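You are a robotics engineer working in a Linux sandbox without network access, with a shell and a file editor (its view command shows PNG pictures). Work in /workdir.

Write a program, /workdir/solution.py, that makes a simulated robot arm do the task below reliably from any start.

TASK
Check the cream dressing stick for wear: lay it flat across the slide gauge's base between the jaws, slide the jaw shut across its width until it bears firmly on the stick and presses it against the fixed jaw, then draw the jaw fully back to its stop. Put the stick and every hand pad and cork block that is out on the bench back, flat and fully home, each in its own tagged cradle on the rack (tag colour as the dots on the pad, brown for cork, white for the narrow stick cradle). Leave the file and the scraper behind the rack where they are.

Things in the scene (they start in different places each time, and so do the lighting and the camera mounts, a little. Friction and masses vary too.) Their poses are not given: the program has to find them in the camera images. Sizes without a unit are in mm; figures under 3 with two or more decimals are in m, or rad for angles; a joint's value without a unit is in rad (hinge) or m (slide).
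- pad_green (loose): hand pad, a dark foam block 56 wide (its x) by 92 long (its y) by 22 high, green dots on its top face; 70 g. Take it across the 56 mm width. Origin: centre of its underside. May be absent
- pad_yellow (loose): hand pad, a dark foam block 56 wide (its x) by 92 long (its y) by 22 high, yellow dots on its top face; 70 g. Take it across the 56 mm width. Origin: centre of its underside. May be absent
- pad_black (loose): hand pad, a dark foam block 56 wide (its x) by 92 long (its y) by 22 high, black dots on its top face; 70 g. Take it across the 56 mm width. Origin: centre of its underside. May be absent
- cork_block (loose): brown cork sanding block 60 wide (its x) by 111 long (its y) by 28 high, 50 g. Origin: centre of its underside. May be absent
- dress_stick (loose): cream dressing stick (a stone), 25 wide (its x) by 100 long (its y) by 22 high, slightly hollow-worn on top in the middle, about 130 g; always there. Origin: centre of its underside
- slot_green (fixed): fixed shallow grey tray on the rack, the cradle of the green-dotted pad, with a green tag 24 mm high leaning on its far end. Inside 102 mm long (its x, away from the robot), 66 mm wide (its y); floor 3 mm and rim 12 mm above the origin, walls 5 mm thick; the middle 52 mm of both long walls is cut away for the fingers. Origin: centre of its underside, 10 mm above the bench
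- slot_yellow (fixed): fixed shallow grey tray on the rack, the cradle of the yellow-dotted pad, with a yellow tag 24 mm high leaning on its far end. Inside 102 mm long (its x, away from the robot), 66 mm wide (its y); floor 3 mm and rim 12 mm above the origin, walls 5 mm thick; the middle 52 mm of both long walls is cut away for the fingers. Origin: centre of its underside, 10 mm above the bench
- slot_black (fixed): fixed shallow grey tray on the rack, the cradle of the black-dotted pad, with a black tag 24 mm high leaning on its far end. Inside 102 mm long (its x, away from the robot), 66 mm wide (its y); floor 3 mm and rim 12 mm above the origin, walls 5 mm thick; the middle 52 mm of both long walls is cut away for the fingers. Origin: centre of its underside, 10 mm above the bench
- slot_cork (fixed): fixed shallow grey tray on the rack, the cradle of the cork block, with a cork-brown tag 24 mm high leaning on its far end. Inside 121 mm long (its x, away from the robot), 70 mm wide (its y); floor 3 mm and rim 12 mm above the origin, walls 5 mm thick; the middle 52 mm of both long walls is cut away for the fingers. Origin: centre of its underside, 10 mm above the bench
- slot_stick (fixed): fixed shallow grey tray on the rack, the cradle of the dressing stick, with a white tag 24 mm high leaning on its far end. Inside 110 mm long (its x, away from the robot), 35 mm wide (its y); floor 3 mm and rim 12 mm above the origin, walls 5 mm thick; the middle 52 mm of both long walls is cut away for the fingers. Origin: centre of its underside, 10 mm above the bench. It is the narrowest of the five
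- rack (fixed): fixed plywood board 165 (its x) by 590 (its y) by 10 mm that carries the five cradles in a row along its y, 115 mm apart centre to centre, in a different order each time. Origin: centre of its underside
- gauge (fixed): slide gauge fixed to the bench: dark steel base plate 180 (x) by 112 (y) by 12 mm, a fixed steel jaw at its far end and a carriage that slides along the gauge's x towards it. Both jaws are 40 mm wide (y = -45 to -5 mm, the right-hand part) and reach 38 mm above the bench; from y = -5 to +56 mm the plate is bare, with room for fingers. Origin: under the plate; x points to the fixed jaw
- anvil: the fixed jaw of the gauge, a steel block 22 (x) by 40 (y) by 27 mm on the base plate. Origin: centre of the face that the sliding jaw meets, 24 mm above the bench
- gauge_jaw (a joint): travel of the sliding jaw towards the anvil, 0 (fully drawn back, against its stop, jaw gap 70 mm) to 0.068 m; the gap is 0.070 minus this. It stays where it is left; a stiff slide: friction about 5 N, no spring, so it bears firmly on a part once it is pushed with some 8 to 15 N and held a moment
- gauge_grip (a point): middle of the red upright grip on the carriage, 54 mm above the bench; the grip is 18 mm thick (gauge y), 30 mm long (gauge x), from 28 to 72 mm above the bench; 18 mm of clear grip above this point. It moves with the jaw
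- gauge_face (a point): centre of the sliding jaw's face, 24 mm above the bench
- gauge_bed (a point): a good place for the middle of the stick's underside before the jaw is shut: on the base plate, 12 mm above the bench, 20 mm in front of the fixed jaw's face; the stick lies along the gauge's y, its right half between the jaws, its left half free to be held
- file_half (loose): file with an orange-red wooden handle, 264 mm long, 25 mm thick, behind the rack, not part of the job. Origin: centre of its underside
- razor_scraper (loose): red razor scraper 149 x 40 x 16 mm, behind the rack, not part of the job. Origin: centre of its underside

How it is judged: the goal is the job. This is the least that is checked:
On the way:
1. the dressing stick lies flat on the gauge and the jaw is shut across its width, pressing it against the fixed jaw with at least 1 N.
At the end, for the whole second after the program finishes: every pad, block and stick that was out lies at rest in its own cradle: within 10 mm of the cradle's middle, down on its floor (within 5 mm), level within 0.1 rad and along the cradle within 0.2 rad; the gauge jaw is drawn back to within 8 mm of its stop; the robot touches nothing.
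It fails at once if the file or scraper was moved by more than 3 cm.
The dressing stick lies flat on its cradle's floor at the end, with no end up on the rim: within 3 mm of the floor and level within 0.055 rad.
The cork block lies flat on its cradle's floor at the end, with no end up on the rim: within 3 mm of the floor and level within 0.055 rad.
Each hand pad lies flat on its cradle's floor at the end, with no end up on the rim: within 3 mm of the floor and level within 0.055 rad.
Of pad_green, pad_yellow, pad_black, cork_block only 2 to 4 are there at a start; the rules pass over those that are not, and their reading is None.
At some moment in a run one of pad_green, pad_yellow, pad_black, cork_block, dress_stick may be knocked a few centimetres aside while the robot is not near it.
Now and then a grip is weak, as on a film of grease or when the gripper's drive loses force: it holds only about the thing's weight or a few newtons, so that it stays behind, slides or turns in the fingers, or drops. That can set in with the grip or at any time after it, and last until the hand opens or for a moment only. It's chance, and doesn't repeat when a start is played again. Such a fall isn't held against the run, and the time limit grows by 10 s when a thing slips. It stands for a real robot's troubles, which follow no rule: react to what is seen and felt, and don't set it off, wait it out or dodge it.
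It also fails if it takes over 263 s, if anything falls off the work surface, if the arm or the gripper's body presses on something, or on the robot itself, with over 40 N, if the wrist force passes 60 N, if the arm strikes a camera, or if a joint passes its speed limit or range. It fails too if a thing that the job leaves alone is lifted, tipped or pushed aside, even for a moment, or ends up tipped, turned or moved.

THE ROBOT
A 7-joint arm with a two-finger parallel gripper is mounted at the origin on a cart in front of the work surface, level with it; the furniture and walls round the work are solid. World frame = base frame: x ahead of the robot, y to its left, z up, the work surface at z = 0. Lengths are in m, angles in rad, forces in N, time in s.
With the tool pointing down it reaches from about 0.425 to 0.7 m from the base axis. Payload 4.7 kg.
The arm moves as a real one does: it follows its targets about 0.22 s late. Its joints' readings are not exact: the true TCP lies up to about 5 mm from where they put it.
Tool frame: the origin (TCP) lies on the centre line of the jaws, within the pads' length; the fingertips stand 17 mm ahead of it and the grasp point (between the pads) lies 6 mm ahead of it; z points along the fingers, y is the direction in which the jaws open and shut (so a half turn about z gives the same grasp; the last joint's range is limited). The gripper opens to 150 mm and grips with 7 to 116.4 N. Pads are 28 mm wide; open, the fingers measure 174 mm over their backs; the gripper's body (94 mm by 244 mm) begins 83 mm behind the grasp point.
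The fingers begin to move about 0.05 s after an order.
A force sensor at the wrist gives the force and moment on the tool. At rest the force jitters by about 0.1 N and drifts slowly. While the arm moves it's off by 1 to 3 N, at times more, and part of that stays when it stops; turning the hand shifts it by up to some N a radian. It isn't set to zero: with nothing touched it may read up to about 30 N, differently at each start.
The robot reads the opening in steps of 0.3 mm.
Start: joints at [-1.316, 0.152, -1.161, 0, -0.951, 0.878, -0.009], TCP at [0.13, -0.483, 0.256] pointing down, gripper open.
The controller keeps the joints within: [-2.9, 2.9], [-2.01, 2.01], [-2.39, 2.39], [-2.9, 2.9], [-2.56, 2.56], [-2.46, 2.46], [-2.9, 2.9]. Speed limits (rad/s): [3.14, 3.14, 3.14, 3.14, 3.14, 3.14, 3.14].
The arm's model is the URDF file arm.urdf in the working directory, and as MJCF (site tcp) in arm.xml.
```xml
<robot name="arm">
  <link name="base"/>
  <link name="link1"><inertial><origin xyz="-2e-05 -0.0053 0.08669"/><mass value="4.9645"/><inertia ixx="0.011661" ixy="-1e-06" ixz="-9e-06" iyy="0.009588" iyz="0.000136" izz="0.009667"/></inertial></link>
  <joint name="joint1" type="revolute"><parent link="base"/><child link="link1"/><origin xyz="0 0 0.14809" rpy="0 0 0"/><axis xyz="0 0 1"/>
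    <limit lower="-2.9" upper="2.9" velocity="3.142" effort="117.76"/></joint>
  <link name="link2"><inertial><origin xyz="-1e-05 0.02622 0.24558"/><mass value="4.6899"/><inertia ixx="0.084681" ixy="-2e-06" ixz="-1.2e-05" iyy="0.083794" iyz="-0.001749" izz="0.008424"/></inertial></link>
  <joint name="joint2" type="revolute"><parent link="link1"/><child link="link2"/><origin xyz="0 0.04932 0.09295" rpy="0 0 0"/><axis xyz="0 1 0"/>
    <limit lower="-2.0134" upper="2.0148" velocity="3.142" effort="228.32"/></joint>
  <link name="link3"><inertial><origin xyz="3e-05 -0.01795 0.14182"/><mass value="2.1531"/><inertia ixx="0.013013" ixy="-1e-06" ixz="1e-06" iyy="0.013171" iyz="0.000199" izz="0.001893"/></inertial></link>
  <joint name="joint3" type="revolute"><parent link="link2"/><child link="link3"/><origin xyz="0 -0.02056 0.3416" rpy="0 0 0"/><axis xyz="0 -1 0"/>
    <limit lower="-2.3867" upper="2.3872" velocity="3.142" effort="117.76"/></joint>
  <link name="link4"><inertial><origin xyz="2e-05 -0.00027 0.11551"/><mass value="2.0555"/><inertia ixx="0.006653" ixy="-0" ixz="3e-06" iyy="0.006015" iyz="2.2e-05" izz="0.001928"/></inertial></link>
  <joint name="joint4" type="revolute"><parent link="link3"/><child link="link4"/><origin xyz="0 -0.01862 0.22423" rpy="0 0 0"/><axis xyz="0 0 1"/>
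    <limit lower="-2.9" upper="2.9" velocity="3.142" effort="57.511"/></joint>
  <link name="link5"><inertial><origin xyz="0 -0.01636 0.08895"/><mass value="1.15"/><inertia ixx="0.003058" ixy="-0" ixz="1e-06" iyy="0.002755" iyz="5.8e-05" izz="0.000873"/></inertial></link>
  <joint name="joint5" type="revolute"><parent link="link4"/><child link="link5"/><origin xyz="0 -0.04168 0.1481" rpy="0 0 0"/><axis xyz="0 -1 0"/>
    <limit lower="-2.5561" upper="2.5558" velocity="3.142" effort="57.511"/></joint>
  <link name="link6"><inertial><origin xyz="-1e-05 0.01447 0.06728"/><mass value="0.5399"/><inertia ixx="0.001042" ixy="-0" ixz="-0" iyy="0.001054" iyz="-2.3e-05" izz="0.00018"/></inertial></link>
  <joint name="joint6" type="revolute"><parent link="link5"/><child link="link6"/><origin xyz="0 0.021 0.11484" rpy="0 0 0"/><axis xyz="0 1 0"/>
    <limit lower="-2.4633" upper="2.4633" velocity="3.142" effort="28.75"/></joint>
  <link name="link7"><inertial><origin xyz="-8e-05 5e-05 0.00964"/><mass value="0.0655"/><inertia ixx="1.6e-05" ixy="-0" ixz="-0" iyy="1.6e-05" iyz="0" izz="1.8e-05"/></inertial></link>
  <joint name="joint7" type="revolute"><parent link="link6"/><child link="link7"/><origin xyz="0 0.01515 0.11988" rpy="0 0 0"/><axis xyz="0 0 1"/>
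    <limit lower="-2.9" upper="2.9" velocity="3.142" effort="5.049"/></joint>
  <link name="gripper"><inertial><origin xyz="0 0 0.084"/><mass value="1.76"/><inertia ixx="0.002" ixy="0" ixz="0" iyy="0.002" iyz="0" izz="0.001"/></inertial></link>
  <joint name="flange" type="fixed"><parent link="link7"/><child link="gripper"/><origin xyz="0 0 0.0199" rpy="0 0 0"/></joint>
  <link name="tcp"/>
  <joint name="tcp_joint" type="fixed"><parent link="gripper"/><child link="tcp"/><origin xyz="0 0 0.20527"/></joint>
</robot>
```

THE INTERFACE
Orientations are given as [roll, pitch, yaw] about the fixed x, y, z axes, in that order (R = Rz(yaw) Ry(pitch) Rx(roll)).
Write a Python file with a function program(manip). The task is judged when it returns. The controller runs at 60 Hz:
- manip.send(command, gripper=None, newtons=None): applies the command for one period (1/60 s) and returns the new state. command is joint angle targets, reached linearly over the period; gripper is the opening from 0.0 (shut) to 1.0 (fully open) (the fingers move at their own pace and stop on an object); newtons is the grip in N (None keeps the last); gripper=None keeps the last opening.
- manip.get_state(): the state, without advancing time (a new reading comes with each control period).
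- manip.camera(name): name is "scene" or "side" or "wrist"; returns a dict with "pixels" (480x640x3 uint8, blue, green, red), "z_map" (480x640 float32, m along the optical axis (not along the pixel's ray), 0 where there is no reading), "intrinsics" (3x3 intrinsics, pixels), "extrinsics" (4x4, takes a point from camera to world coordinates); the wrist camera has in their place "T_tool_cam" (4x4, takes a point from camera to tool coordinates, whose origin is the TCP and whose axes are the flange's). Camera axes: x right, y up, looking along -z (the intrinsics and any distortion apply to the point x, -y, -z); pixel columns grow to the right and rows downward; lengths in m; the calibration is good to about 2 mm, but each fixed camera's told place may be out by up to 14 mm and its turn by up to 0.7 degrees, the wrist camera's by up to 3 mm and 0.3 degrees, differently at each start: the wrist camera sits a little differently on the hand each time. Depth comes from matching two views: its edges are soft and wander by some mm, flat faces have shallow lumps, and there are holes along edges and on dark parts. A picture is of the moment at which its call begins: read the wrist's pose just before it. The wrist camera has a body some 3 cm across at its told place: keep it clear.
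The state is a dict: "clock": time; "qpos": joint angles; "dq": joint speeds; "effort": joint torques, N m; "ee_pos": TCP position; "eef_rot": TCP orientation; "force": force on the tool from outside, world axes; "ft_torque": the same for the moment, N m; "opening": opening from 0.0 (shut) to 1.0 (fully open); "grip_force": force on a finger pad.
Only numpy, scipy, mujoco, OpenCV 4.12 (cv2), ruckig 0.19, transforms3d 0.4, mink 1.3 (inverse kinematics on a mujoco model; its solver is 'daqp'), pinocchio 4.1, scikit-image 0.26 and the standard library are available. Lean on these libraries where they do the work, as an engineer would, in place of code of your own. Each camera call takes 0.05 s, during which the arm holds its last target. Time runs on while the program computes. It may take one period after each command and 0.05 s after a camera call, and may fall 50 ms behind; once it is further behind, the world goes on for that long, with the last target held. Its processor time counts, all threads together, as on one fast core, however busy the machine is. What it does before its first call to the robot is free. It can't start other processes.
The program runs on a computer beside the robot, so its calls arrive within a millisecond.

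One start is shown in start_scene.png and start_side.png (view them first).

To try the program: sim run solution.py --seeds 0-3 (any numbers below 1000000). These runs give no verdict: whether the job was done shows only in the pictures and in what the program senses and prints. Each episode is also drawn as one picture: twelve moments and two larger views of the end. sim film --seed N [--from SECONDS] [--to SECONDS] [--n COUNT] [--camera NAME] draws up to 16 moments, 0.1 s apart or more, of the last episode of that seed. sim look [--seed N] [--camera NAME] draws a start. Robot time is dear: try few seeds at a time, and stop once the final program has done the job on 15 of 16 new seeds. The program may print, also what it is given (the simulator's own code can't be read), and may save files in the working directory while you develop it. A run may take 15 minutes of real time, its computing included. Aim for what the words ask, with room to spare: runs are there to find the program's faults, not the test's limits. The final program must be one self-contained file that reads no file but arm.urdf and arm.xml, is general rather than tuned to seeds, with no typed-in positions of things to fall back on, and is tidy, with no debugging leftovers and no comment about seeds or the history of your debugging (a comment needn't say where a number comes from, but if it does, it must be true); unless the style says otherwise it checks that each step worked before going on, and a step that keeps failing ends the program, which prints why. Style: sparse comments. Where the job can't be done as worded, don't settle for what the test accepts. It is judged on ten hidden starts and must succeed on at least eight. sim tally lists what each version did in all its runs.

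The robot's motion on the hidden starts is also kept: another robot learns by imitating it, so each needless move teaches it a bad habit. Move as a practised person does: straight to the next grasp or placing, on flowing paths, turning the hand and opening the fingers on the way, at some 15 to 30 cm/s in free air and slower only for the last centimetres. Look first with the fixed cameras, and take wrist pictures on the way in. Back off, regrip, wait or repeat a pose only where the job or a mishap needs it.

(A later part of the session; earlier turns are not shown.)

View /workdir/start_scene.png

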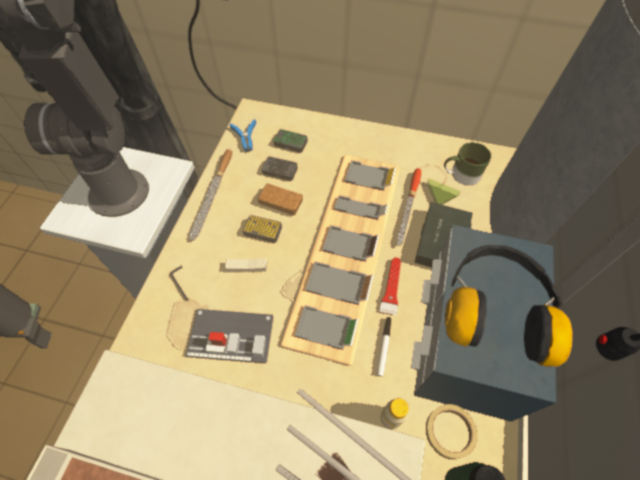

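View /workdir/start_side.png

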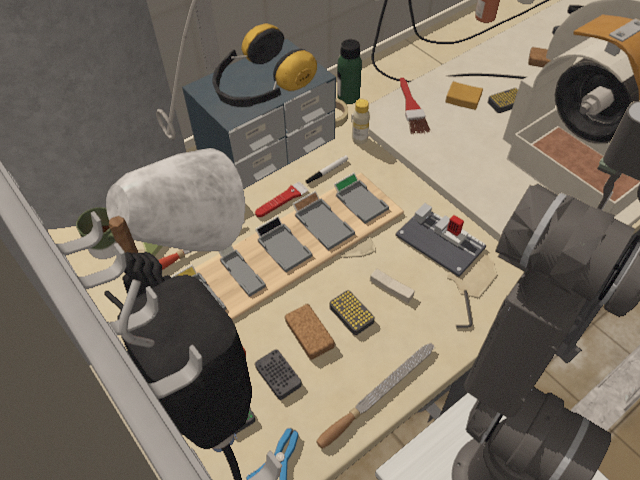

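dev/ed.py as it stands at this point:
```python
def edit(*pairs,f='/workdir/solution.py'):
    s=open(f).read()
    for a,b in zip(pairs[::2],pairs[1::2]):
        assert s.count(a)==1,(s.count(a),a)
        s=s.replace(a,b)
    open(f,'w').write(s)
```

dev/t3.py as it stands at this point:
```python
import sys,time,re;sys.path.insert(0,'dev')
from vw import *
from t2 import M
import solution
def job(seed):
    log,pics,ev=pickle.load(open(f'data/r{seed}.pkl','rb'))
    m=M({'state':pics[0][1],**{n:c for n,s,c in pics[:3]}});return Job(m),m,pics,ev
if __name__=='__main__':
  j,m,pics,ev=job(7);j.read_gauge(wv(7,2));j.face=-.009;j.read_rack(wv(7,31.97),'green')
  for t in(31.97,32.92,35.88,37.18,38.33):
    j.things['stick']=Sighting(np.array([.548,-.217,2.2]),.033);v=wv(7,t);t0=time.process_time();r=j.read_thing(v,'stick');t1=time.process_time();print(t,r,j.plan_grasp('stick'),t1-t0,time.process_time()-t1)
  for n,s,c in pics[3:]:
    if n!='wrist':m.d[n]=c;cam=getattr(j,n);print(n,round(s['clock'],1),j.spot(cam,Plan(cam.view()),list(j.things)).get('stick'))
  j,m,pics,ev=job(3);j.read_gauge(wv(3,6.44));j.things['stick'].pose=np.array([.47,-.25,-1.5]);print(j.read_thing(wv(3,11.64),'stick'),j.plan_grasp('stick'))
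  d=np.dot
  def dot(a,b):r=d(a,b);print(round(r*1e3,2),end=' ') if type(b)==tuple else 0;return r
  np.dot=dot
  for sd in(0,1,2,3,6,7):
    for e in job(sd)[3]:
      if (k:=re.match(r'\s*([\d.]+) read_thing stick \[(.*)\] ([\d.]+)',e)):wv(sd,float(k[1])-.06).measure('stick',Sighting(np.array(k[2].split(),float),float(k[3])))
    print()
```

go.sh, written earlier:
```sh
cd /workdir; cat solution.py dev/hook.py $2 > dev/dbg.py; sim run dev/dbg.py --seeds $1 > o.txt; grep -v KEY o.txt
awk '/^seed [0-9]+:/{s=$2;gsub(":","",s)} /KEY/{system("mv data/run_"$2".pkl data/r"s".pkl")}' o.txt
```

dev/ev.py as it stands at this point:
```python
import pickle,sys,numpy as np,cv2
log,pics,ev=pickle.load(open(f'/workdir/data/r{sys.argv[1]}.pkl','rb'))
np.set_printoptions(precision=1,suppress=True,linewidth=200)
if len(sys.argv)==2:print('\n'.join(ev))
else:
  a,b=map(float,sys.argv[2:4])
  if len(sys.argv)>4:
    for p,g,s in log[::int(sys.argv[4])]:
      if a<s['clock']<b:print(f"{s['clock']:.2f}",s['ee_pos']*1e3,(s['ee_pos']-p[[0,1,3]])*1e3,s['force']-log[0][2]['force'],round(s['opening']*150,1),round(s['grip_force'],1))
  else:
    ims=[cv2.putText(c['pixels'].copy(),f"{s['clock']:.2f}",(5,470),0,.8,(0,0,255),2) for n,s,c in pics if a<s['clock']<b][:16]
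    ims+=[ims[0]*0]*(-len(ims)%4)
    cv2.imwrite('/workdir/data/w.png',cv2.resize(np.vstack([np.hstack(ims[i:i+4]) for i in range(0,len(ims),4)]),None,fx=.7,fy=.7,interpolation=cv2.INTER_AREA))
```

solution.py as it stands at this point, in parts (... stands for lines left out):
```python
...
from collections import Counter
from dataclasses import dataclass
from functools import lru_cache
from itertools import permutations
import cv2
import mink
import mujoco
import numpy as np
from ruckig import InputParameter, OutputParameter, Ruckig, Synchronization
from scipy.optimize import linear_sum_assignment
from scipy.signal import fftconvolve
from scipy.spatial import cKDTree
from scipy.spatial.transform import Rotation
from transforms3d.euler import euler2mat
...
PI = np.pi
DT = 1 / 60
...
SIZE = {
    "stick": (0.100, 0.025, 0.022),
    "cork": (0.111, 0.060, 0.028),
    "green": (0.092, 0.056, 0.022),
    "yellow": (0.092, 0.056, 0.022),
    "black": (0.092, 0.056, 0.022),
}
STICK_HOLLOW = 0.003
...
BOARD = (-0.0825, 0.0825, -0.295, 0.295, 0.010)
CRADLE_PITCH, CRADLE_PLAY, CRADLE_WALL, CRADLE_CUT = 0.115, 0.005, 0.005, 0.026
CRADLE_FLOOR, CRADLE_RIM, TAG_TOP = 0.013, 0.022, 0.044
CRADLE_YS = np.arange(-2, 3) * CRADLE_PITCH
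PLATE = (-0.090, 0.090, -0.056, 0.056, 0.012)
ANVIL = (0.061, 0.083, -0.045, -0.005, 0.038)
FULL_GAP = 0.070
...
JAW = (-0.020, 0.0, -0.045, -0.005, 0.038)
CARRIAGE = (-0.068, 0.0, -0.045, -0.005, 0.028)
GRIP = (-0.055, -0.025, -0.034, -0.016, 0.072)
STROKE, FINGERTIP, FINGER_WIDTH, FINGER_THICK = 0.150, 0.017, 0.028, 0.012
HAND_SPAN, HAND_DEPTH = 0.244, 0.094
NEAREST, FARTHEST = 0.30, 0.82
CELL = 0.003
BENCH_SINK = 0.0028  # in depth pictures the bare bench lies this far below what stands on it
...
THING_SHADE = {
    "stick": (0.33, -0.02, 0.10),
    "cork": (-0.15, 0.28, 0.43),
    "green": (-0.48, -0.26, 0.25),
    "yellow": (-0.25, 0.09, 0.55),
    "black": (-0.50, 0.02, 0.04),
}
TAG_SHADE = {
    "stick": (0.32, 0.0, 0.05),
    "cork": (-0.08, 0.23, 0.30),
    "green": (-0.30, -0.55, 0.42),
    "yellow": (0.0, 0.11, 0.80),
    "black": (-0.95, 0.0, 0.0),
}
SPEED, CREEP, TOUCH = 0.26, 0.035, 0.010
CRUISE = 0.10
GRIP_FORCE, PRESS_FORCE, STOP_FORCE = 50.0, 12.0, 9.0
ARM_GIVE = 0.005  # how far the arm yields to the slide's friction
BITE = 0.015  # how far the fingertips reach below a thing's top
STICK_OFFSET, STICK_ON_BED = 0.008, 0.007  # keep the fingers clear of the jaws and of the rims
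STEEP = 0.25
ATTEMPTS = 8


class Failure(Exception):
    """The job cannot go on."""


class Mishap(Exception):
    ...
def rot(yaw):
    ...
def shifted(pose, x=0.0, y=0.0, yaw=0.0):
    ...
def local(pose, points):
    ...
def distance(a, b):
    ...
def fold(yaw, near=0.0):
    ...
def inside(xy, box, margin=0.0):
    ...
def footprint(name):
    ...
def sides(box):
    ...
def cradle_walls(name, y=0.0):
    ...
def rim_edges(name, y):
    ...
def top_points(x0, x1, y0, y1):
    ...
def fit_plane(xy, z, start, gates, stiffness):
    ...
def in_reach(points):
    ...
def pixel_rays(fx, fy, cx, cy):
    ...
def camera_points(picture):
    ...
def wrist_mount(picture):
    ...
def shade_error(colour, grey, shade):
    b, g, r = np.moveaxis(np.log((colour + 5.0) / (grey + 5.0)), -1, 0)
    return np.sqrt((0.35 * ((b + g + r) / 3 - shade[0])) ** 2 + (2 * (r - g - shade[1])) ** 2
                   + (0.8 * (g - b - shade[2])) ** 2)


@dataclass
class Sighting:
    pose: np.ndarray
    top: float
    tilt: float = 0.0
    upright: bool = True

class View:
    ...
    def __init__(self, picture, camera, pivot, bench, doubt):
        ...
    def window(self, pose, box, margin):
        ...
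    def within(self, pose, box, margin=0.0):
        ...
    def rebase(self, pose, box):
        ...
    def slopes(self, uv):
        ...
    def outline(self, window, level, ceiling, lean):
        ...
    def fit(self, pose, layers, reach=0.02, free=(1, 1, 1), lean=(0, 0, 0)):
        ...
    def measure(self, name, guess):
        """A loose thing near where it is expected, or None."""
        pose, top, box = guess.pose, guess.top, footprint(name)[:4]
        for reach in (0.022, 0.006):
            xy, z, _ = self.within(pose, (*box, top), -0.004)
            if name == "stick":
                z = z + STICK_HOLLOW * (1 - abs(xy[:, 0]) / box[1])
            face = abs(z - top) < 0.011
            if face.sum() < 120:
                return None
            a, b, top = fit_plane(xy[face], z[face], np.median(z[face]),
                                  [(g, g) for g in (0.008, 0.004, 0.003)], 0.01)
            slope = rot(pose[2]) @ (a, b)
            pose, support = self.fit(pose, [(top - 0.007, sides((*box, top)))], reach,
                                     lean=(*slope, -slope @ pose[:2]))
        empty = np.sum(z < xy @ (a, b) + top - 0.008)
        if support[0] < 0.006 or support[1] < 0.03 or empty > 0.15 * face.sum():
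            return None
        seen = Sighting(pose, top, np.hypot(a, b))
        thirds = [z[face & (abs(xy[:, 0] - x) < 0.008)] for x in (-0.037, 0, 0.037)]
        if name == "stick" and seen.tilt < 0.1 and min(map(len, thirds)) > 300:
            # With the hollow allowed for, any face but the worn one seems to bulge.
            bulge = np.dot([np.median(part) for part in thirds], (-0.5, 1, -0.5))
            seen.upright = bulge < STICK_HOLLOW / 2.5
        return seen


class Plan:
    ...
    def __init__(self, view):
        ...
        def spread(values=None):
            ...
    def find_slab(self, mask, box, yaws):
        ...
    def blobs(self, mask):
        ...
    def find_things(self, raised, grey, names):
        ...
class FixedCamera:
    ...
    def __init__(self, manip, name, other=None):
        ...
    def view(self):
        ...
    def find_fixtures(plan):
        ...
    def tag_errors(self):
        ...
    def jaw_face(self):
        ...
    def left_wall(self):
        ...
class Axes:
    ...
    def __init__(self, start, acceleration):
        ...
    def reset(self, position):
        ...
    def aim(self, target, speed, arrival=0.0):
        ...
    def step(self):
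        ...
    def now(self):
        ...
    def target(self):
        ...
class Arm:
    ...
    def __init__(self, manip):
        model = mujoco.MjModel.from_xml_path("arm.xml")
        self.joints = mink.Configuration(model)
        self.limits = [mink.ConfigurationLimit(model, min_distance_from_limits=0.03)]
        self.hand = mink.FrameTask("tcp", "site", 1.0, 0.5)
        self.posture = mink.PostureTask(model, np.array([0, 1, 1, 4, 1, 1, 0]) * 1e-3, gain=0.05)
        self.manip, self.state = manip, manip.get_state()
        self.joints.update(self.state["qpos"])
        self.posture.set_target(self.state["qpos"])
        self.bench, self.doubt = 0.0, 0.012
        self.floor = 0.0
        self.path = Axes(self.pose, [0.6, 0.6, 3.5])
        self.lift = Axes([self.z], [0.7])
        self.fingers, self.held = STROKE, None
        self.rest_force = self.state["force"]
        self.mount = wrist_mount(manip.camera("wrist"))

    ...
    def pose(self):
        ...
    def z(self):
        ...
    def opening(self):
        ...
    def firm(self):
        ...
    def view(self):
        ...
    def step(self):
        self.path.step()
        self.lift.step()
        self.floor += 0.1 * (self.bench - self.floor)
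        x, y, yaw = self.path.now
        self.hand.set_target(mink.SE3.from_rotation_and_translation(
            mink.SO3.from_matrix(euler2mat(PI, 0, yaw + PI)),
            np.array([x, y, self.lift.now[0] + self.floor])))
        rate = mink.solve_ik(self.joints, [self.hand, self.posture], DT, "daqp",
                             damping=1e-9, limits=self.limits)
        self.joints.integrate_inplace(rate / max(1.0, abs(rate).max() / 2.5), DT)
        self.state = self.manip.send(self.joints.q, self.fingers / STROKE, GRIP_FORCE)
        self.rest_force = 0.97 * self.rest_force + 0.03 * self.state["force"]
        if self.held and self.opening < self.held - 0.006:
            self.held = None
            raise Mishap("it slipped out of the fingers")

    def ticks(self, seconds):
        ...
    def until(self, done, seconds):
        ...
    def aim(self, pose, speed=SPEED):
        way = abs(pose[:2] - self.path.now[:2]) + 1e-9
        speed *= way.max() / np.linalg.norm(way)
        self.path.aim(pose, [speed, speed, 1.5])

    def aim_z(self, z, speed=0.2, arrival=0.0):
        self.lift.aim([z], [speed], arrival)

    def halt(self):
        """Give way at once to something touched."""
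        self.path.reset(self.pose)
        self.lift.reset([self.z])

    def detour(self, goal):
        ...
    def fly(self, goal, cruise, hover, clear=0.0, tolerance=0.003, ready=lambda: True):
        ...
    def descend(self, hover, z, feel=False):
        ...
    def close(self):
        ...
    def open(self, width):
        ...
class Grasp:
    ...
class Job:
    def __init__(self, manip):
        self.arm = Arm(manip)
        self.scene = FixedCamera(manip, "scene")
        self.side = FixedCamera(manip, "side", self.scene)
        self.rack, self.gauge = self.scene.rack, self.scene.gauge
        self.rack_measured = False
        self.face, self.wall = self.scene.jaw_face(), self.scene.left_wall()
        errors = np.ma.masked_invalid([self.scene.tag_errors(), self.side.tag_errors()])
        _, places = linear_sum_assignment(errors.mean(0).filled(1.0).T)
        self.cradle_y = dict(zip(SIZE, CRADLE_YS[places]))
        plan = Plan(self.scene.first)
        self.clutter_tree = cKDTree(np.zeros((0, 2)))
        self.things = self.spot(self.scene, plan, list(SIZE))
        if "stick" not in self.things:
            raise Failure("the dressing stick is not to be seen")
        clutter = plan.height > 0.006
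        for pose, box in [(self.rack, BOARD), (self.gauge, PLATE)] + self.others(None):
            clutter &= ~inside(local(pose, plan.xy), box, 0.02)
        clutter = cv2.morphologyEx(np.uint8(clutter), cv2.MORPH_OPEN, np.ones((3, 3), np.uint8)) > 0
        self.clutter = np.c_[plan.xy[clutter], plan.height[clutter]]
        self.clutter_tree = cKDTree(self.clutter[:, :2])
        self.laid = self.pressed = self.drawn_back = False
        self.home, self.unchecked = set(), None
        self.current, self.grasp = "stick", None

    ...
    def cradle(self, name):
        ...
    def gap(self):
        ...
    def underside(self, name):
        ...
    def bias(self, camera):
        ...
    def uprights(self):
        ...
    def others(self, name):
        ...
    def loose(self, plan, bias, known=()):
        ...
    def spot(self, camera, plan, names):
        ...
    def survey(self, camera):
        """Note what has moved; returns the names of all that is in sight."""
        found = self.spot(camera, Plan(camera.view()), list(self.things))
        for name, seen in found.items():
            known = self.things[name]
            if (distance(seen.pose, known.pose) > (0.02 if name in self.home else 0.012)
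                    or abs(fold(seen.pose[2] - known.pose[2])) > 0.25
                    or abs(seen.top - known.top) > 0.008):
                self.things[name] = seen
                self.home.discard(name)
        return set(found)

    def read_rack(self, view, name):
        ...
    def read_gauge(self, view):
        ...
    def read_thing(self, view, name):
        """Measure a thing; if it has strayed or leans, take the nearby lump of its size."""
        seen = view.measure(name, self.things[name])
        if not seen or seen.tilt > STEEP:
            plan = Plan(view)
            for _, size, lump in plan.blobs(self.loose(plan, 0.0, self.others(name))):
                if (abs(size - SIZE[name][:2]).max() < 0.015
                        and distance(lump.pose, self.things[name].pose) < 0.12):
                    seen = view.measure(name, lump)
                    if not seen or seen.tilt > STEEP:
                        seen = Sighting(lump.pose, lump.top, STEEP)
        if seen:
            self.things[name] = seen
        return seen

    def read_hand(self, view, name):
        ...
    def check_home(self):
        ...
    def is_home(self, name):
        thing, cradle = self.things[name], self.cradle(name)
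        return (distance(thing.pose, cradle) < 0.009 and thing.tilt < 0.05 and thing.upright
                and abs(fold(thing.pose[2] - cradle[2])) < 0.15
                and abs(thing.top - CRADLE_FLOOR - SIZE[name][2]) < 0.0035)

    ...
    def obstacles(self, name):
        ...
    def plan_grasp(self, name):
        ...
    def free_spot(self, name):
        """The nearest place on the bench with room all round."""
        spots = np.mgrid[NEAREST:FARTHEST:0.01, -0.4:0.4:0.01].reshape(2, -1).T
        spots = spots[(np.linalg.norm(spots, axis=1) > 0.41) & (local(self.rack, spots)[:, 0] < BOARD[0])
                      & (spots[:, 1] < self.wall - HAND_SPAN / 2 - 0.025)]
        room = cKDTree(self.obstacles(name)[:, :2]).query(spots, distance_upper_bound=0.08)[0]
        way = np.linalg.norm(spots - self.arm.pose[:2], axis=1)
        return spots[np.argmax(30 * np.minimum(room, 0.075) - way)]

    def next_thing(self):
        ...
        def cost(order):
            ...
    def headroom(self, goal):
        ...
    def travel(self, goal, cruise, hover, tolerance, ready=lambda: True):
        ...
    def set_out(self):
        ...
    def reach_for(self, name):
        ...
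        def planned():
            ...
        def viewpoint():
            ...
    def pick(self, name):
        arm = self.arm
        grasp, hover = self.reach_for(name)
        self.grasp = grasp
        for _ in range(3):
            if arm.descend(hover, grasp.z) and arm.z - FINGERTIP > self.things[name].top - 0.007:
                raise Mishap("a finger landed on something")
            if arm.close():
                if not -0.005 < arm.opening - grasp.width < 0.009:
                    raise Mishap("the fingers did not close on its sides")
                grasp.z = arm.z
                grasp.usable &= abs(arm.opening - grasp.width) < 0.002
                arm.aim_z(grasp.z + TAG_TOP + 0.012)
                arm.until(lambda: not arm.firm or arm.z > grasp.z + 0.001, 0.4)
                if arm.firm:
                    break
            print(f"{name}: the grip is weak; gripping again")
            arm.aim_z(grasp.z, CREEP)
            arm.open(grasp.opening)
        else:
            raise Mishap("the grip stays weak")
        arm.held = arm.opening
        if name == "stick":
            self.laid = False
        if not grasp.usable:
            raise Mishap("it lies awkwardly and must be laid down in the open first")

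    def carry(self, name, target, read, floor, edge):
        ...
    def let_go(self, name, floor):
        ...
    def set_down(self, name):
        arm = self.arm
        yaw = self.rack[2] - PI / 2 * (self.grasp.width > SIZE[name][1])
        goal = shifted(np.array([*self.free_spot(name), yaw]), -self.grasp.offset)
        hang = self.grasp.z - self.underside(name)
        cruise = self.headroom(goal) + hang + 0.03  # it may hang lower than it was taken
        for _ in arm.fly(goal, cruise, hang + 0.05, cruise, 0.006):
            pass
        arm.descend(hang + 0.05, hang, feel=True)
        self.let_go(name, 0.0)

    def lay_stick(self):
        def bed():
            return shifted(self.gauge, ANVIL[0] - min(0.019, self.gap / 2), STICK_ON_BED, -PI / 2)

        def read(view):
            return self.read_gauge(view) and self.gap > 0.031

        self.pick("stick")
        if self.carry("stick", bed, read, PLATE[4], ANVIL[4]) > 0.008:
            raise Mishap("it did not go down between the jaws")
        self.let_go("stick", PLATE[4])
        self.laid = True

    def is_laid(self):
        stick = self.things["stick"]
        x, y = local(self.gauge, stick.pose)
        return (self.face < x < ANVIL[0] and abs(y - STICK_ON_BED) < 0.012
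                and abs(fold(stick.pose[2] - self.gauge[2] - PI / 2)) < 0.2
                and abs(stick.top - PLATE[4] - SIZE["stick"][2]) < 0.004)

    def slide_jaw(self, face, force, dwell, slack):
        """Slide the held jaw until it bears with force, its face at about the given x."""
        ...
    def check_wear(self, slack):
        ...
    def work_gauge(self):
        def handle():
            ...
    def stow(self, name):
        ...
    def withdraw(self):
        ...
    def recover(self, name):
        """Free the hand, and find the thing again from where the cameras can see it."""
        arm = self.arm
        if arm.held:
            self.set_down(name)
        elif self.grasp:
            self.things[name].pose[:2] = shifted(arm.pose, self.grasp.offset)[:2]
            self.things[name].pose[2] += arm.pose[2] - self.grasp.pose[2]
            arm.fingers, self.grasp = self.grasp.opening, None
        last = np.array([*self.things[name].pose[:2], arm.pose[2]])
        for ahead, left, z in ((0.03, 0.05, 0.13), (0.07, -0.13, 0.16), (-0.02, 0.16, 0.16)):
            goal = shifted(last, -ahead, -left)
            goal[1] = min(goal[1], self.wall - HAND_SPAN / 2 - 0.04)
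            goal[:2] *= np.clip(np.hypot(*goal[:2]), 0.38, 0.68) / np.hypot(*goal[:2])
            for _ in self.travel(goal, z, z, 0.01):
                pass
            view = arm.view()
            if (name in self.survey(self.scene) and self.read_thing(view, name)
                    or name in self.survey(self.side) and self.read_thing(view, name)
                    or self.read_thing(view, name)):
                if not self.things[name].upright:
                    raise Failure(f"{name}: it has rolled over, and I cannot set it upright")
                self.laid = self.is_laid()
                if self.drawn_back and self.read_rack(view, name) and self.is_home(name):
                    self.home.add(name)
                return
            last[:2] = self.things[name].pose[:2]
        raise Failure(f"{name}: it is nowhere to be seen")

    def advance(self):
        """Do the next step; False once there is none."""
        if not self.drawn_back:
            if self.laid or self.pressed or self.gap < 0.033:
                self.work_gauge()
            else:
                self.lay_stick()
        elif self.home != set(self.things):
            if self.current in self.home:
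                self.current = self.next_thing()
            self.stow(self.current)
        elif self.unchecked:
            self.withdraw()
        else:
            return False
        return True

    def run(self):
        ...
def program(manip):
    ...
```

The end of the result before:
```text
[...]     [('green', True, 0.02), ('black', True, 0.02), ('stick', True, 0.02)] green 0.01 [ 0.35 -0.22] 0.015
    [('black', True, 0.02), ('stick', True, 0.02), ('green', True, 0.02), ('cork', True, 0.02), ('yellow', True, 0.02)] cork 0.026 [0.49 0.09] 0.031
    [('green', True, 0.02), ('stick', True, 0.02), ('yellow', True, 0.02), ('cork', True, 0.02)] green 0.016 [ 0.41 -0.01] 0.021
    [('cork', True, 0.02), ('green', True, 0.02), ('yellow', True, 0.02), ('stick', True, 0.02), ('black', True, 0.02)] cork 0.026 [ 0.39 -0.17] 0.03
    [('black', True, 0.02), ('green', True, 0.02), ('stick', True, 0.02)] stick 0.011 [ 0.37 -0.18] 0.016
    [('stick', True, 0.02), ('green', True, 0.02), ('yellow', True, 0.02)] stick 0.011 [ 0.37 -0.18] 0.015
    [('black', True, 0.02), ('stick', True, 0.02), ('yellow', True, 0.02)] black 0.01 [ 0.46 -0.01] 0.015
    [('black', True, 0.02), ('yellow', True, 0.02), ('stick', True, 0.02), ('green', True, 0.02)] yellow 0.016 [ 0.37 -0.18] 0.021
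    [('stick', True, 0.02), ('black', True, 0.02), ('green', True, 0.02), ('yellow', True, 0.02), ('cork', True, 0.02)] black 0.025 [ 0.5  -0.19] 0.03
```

```bash
cd /workdir; python3 - <<'E'
import sys;sys.path.insert(0,'dev')
from ed import edit
edit('''        empty = np.sum(z < xy @ (a, b) + top - 0.008)
        if support[0] < 0.006 or support[1] < 0.03 or empty > 0.15 * face.sum():
            return None
        seen = Sighting(pose, top, np.hypot(a, b))
''','''        relief = z - xy @ (a, b) - top
        if support[0] < 0.006 or support[1] < 0.03 or np.sum(relief < -0.008) > 0.15 * face.sum():
            return None
        on_edge = np.median(abs(relief[face])) > 0.0017
        seen = Sighting(pose, top, STEEP if on_edge else np.hypot(a, b))
''',
'''        if not seen or seen.tilt > STEEP:
            plan''','''        if not seen or seen.tilt >= STEEP:
            plan''',"                    if not seen or seen.tilt > STEEP:","                    if not seen or seen.tilt >= STEEP:",
'''spots[(np.linalg.norm(spots, axis=1) > 0.41) &''','''spots[(spots[:, 0] > 0.39) &''')
import re,solution,numpy as np
src=open('solution.py').read().replace("        on_edge =","        print(round(np.median(abs(relief[face]))*1e3,2),end=' ')\n        on_edge =")
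from t3 import *
ns={'__name__':'solution'};exec(src,ns);View.measure=ns['View'].measure
for sd in(0,1,2,6,7):
    for e in job(sd)[3]:
      if (k:=re.match(r'\s*([\d.]+) read_thing (\w+) \[(.*)\] ([\d.]+)',e)):wv(sd,float(k[1])-.06).measure(k[2],Sighting(np.array(k[3].split(),float),float(k[4])))
    print()
for t in(35.88,37.18,38.33):wv(7,t).measure('stick',Sighting(np.array([.54,-.225,2.2]),.033))
E
echo; bash dev/go.sh 3,7,4,5 dev/inj.py
```

```text
0.49 0.47 0.47 0.5 0.47 0.49 0.49 0.48 0.6 0.6 0.5 0.53 
0.49 0.49 0.47 0.5 0.51 0.52 0.51 0.55 0.55 0.56 
0.49 0.48 0.48 0.5 0.47 0.48 0.57 0.54 0.58 0.59 0.52 0.53 
0.49 0.5 0.49 0.51 0.55 0.55 0.59 0.59 
0.48 0.54 0.5 0.46 0.47 0.72 0.63 
0.76 
seed 3: ran (41.18 s, 0.21 s of it while the program computed)
  peaks (forces smoothed over 0.04 s; joint_speed as a share of its limit): {'wrist_N': 25.95, 'joint_speed': 0.37}
  printed:
      inject ('stick', False) 6.2 [ 0.453 -0.187 -1.   ]
    stick: it turned or slid in the fingers (6.4 s)
    stick: it slipped out of the fingers (6.5 s)
    stick: it lies awkwardly and must be laid down in the open first (10.7 s)
      inject ('stick', True) 33.8 [ 0.548 -0.127 -0.946]
    stick: it slipped out of the fingers (34.1 s)
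    Stopped: stick: it has rolled over, and I cannot set it upright
seed 7: stopped at 62.63 s: the program stopped with an error, or used up its computing time (62.63 s, 0.21 s of it while the program computed)
  peaks (forces smoothed over 0.04 s; joint_speed as a share of its limit): {'wrist_N': 13.52, 'joint_speed': 0.35}
  printed:
    Traceback (most recent call last):
      File "/workdir/dev/dbg.py", line 1276, in program
    OSError: [Errno 27] File too large
      inject ('stick', False) 8.0 [ 0.449 -0.116 -1.088]
    stick: it slipped out of the fingers (8.3 s)
    stick: it lies awkwardly and must be laid down in the open first (14.9 s)
    stick: it lies awkwardly and must be laid down in the open first (22.5 s)
    stick: it lies awkwardly and must be laid down in the open first (29.4 s)
    stick: it lies awkwardly and must be laid down in the open first (36.6 s)
    stick: it lies awkwardly and must be laid down in the open first (43.1 s)
    stick: it lies awkwardly and must be laid down in the open first (49.6 s)
    stick: it lies awkwardly and must be laid down in the open first (56.2 s)
    stick: it lies awkwardly and must be laid down in the open first (62.5 s)
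    Stopped: stick: too many mishaps, the last: it lies awkwardly and must be laid down in the open first
seed 4: stopped at 157.92 s: the program stopped with an error, or used up its computing time (157.92 s, 0.23 s of it while the program computed)
  peaks (forces smoothed over 0.04 s; joint_speed as a share of its limit): {'wrist_N': 27.03, 'joint_speed': 0.5}
  printed:
    Traceback (most recent call last):
      File "/workdir/dev/dbg.py", line 1276, in program
    OSError: [Errno 27] File too large
      inject ('stick', False) 5.7 [ 0.456 -0.196 -0.594]
    stick: it turned or slid in the fingers (6.0 s)
    stick: it slipped out of the fingers (6.1 s)
    stick: it lies awkwardly and must be laid down in the open first (10.4 s)
      inject ('stick', True) 33.1 [ 0.61  -0.244 -0.203]
    stick: it slipped out of the fingers (33.5 s)
    stick: it lies awkwardly and must be laid down in the open first (37.5 s)
      inject ('cork', True) 52.5 [ 0.561 -0.012 -0.052]
    cork: it slipped out of the fingers (52.9 s)
      inject ('green', True) 64.3 [ 0.497  0.134 -0.061]
    green: it slipped out of the fingers (64.7 s)
    green: it lies awkwardly and must be laid down in the open first (69.0 s)
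      inject ('black', True) 83.8 [ 0.565  0.191 -0.063]
    black: it turned or slid in the fingers (84.0 s)
    black: it slipped out of the fingers (84.2 s)
    black: it lies awkwardly and must be laid down in the open first (88.4 s)
    yellow: it is not where it was (119.0 s)
      inject ('yellow', True) 124.2 [ 0.574 -0.    -0.025]
    yellow: it turned or slid in the fingers (124.4 s)
    yellow: it slipped out of the fingers (124.5 s)
    yellow: it lies awkwardly and must be laid down in the open first (132.1 s)
    cork: it is not where it was (144.2 s)
    Done: stick gauged, jaw drawn back; in their cradles: black, cork, green, stick, yellow
seed 5: stopped at 75.30 s: the program stopped with an error, or used up its computing time (75.3 s, 0.28 s of it while the program computed)
  peaks (forces smoothed over 0.04 s; joint_speed as a share of its limit): {'wrist_N': 28.27, 'joint_speed': 0.46}
  printed:
    Traceback (most recent call last):
      File "/workdir/dev/dbg.py", line 1276, in program
    OSError: [Errno 27] File too large
      inject ('stick', False) 5.8 [ 0.429 -0.196 -0.521]
    stick: it turned or slid in the fingers (6.0 s)
    stick: it slipped out of the fingers (6.1 s)
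    stick: it lies awkwardly and must be laid down in the open first (10.3 s)
      inject ('stick', True) 33.2 [ 0.577 -0.003 -0.682]
    stick: it slipped out of the fingers (33.5 s)
      inject ('green', True) 48.0 [ 0.558  0.195 -0.045]
    green: it turned or slid in the fingers (48.2 s)
    green: it slipped out of the fingers (48.4 s)
    green: it lies awkwardly and must be laid down in the open first (52.7 s)
      inject ('black', True) 67.5 [ 0.602 -0.003 -0.038]
    black: it slipped out of the fingers (67.9 s)
    Done: stick gauged, jaw drawn back; in their cradles: black, green, stick
seed 3 drawn, picture: /workdir/pics/film_22_3.png
seed 4 drawn, picture: /workdir/pics/film_22_4.png
seed 5 drawn, picture: /workdir/pics/film_22_5.png
seed 7 drawn, picture: /workdir/pics/film_22_7.png
4 run
mv: cannot stat 'data/run_.pkl': No such file or directory
mv: cannot stat 'data/run_.pkl': No such file or directory
mv: cannot stat 'data/run_.pkl': No such file or directory
```

```bash
cd /workdir; rm -f data/run_*; sed -i 's/\[-36:\]/[-25:]/' dev/hook.py; python3 dev/ev.py 3 | tail -4; python3 - <<'E'
import cv2,numpy as np
cv2.imwrite('/workdir/data/w.png',np.vstack([cv2.imread(f'/workdir/pics/film_22_{s}.png')[675:] for s in(3,7,4,5)]))
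E
```

View /workdir/data/w.png

```text
 37.87 read_thing stick None
 37.87 read_thing stick None
 39.67 survey scene ['green', 'stick', 'yellow']
 39.67 read_thing stick [ 0.5104 -0.0466  1.8658] 0.0266 0.0024 False
```

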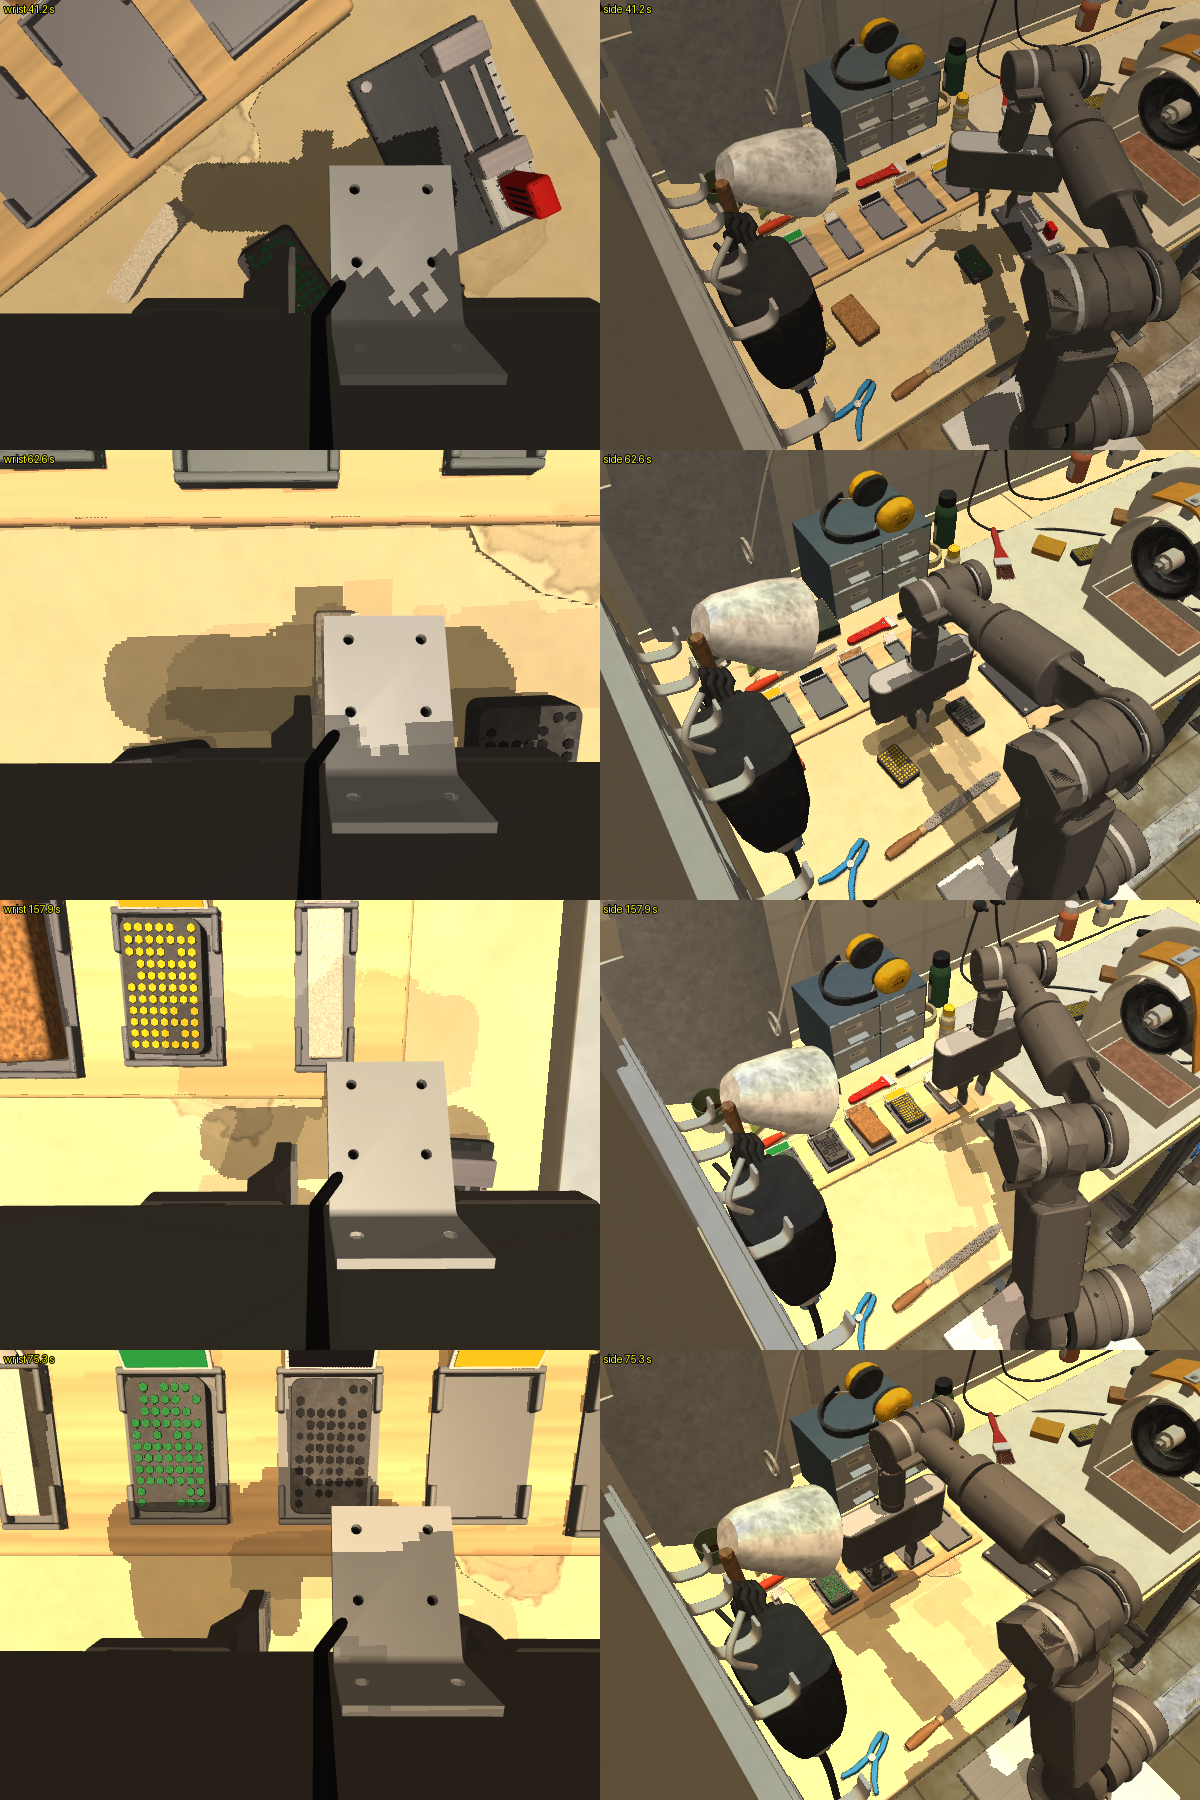

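```bash
cd /workdir; python3 - <<'E'
import sys;sys.path.insert(0,'dev')
from ed import edit
s=open('solution.py').read()
def between(a,b):return s[s.index(a):s.index(b)]
edit("    upright: bool = True\n","    rolled: bool | None = None\n",
"seen.upright = bulge < STICK_HOLLOW / 2.5","seen.rolled = bulge > STICK_HOLLOW / 3",
"and thing.upright","and not thing.rolled",
"ATTEMPTS = 8","ROLL_FROM, ROLL_TO = 0.44, -0.70\nATTEMPTS = 10",
"        self.lift = Axes([self.z], [0.7])\n","        self.lift = Axes([self.z], [0.7])\n        self.lean = Axes([0.0], [1.5])\n",
"        self.lift.step()\n","        self.lift.step()\n        self.lean.step()\n",
"euler2mat(PI, 0, yaw + PI)","euler2mat(PI, self.lean.now[0], yaw + PI)",
'''    def halt(self):''','''    def aim_lean(self, angle):
        self.lean.aim([angle], [0.7])

    def has_leant(self):
        return abs(self.state["eef_rot"][1] - self.lean.target[0]) < 0.03

    def halt(self):''',
"        self.laid = self.pressed = self.drawn_back = False\n","        self.laid = self.pressed = self.drawn_back = self.rolled = False\n        self.rolling_place = None\n",
'''        if seen:
            self.things[name] = seen
''','''        if seen:
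            self.things[name] = seen
            if seen.rolled is not None:
                self.rolled = seen.rolled
''',
'''            self.laid = False
        if not grasp.usable:''','''            self.laid, self.rolling_place = False, None
            self.rolled |= arm.opening < grasp.width - 0.002
            grasp.usable &= not self.rolled
        if not grasp.usable:''',
'''        yaw = self.rack[2] - PI / 2 * (self.grasp.width > SIZE[name][1])
        goal = shifted(np.array([*self.free_spot(name), yaw]), -self.grasp.offset)
''','''        spot, crosswise = self.free_spot(name), name == "stick" and self.rolled
        yaw = self.rack[2] - PI / 2 * (crosswise != (self.grasp.width > SIZE[name][1]))
        goal = shifted(np.array([*spot, yaw]), -self.grasp.offset)
''',
'''        self.let_go(name, 0.0)
''','''        self.let_go(name, 0.0)
        self.rolling_place = spot if crosswise else None

    def roll_stick(self):
        """Take the crosswise stick by its ends and lean the hand until it tips onto its next face."""
        arm, (length, width, _) = self.arm, SIZE["stick"]
        pose = self.things["stick"].pose
        pose[2] = fold(pose[2], self.rack[2] + PI / 2)
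        goal, hover = shifted(pose, yaw=-PI / 2), width + 0.03
        arm.fingers = length + 0.016
        arm.aim_lean(ROLL_FROM)
        for _ in arm.fly(goal, CRUISE, hover, ready=arm.has_leant):
            pass
        arm.descend(hover, width)
        if arm.close() and abs(arm.opening - length) < 0.005:
            goal[:2] = self.rolling_place
            arm.aim_lean(ROLL_TO)
            for _ in arm.fly(goal, hover, hover - 0.015, hover, ready=arm.has_leant):
                pass
            arm.descend(hover - 0.015, width - 0.003, feel=True)
        arm.open(length + 0.016)
        arm.aim_z(CRUISE)
        arm.until(lambda: arm.z > hover - 0.015, 2)
''',
between("        last = np.array([*self.things[name]","    def advance("),'''        arm.aim_lean(0.0)
        beside, farther = (0.045, 0.06, 0.13), [(0.07, -0.13, 0.16), (-0.02, 0.16, 0.16)]
        ahead, left, z = beside
        for _ in range(6):
            last = np.array([*self.things[name].pose[:2], arm.pose[2]])
            goal = shifted(last, -ahead, -left)
            goal[1] = min(goal[1], self.wall - HAND_SPAN / 2 - 0.04)
            goal[:2] *= np.clip(np.hypot(*goal[:2]), 0.36, 0.68) / np.hypot(*goal[:2])
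            for _ in self.travel(goal, z, z, 0.01, arm.has_leant):
                pass
            view = arm.view()
            if (name in self.survey(self.scene) and self.read_thing(view, name)
                    or name in self.survey(self.side) and self.read_thing(view, name)
                    or self.read_thing(view, name)):
                self.laid = self.is_laid()
                if self.drawn_back and self.read_rack(view, name) and self.is_home(name):
                    self.home.add(name)
                return
            moved = distance(last, self.things[name].pose) > 0.015
            if not (moved or farther):
                break
            ahead, left, z = beside if moved else farther.pop(0)
        raise Failure(f"{name}: it is nowhere to be seen")

''',
'''        if not self.drawn_back:
''','''        if self.rolled:
            self.current = "stick"
            self.home.discard("stick")
            if self.rolling_place is None:
                self.pick("stick")
            else:
                self.roll_stick()
            raise Mishap("it had rolled over; looking which face is up now")
        if not self.drawn_back:
''')
E
cat > dev/inj2.py <<'E'
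_rt=Job.read_thing;_rs=Job.roll_stick;_N=[0]
def _a(s,v,n):
    r=_rt(s,v,n)
    if not _N[0]:s.rolled=True
    elif not s.rolled:raise Failure(f'test over after {_N[0]} rolls {r}')
    return r
def _b(s):_N[0]+=1;_rs(s)
Job.read_thing=_a;Job.roll_stick=_b
E
bash dev/go.sh 9 dev/inj2.py; python3 dev/ev.py 9; sim film --seed 9 --from 9 --to 20 --n 12 --camera scene
```

```text
seed 9: ran (4.73 s)
  peaks (forces smoothed over 0.04 s; joint_speed as a share of its limit): {'wrist_N': 5.27, 'joint_speed': 0.22}
  printed:
    Traceback (most recent call last):
      File "/workdir/dev/dbg.py", line 1321, in program
        try:_prog(M())
            ~~~~~^^^^^
      File "/workdir/dev/dbg.py", line 1283, in program
        job.run()
        ~~~~~~~^^
      File "/workdir/dev/dbg.py", line 1319, in run
        J.append(s);P('start',s.gauge,s.gap,{n:t.pose for n,t in s.things.items()});r0(s)
                                                                                    ~~^^^
      File "/workdir/dev/dbg.py", line 1270, in run
        if not self.advance():
               ~~~~~~~~~~~~^^
      File "/workdir/dev/dbg.py", line 1251, in advance
        self.lay_stick()
        ~~~~~~~~~~~~~~^^
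      File "/workdir/dev/dbg.py", line 1100, in lay_stick
        self.pick("stick")
        ~~~~~~~~~^^^^^^^^^
      File "/workdir/dev/dbg.py", line 1003, in pick
        grasp, hover = self.reach_for(name)
                       ~~~~~~~~~~~~~~^^^^^^
      File "/workdir/dev/dbg.py", line 990, in reach_for
        seen = self.read_thing(arm.view(), name)
      File "/workdir/dev/dbg.py", line 1306, in g
        P(n,*post(self,a,r));return r
             ~~~~^^^^^^^^^^
      File "/workdir/dev/dbg.py", line 1310, in <lambda>
        wrap(Job,'read_thing',lambda s,a,r:(a[1],r.pose,r.top,r.tilt,r.upright) if r else (a[1],None))
                                                                     ^^^^^^^^^
    AttributeError: 'Sighting' object has no attribute 'upright'
    
seed 9 drawn, picture: /workdir/pics/film_23_9.png
1 run
  0.15 start [ 0.4313 -0.3181 -0.17  ] 0.0431 {'black': array([ 0.3916, -0.123 ,  3.1244]), 'stick': array([0.3854, 0.1864, 2.9196]), 'yellow': array([ 0.3866, -0.0119,  3.0667]), 'green': array([0.3945, 0.0856, 2.9106]), 'cork': array([ 0.42  ,  0.3008, -3.1345])}
  1.90 read_gauge True [ 0.4406 -0.3165 -0.1617] gap 0.0469 bench -0.0038
picture: /workdir/pics/part_0_9.png
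```

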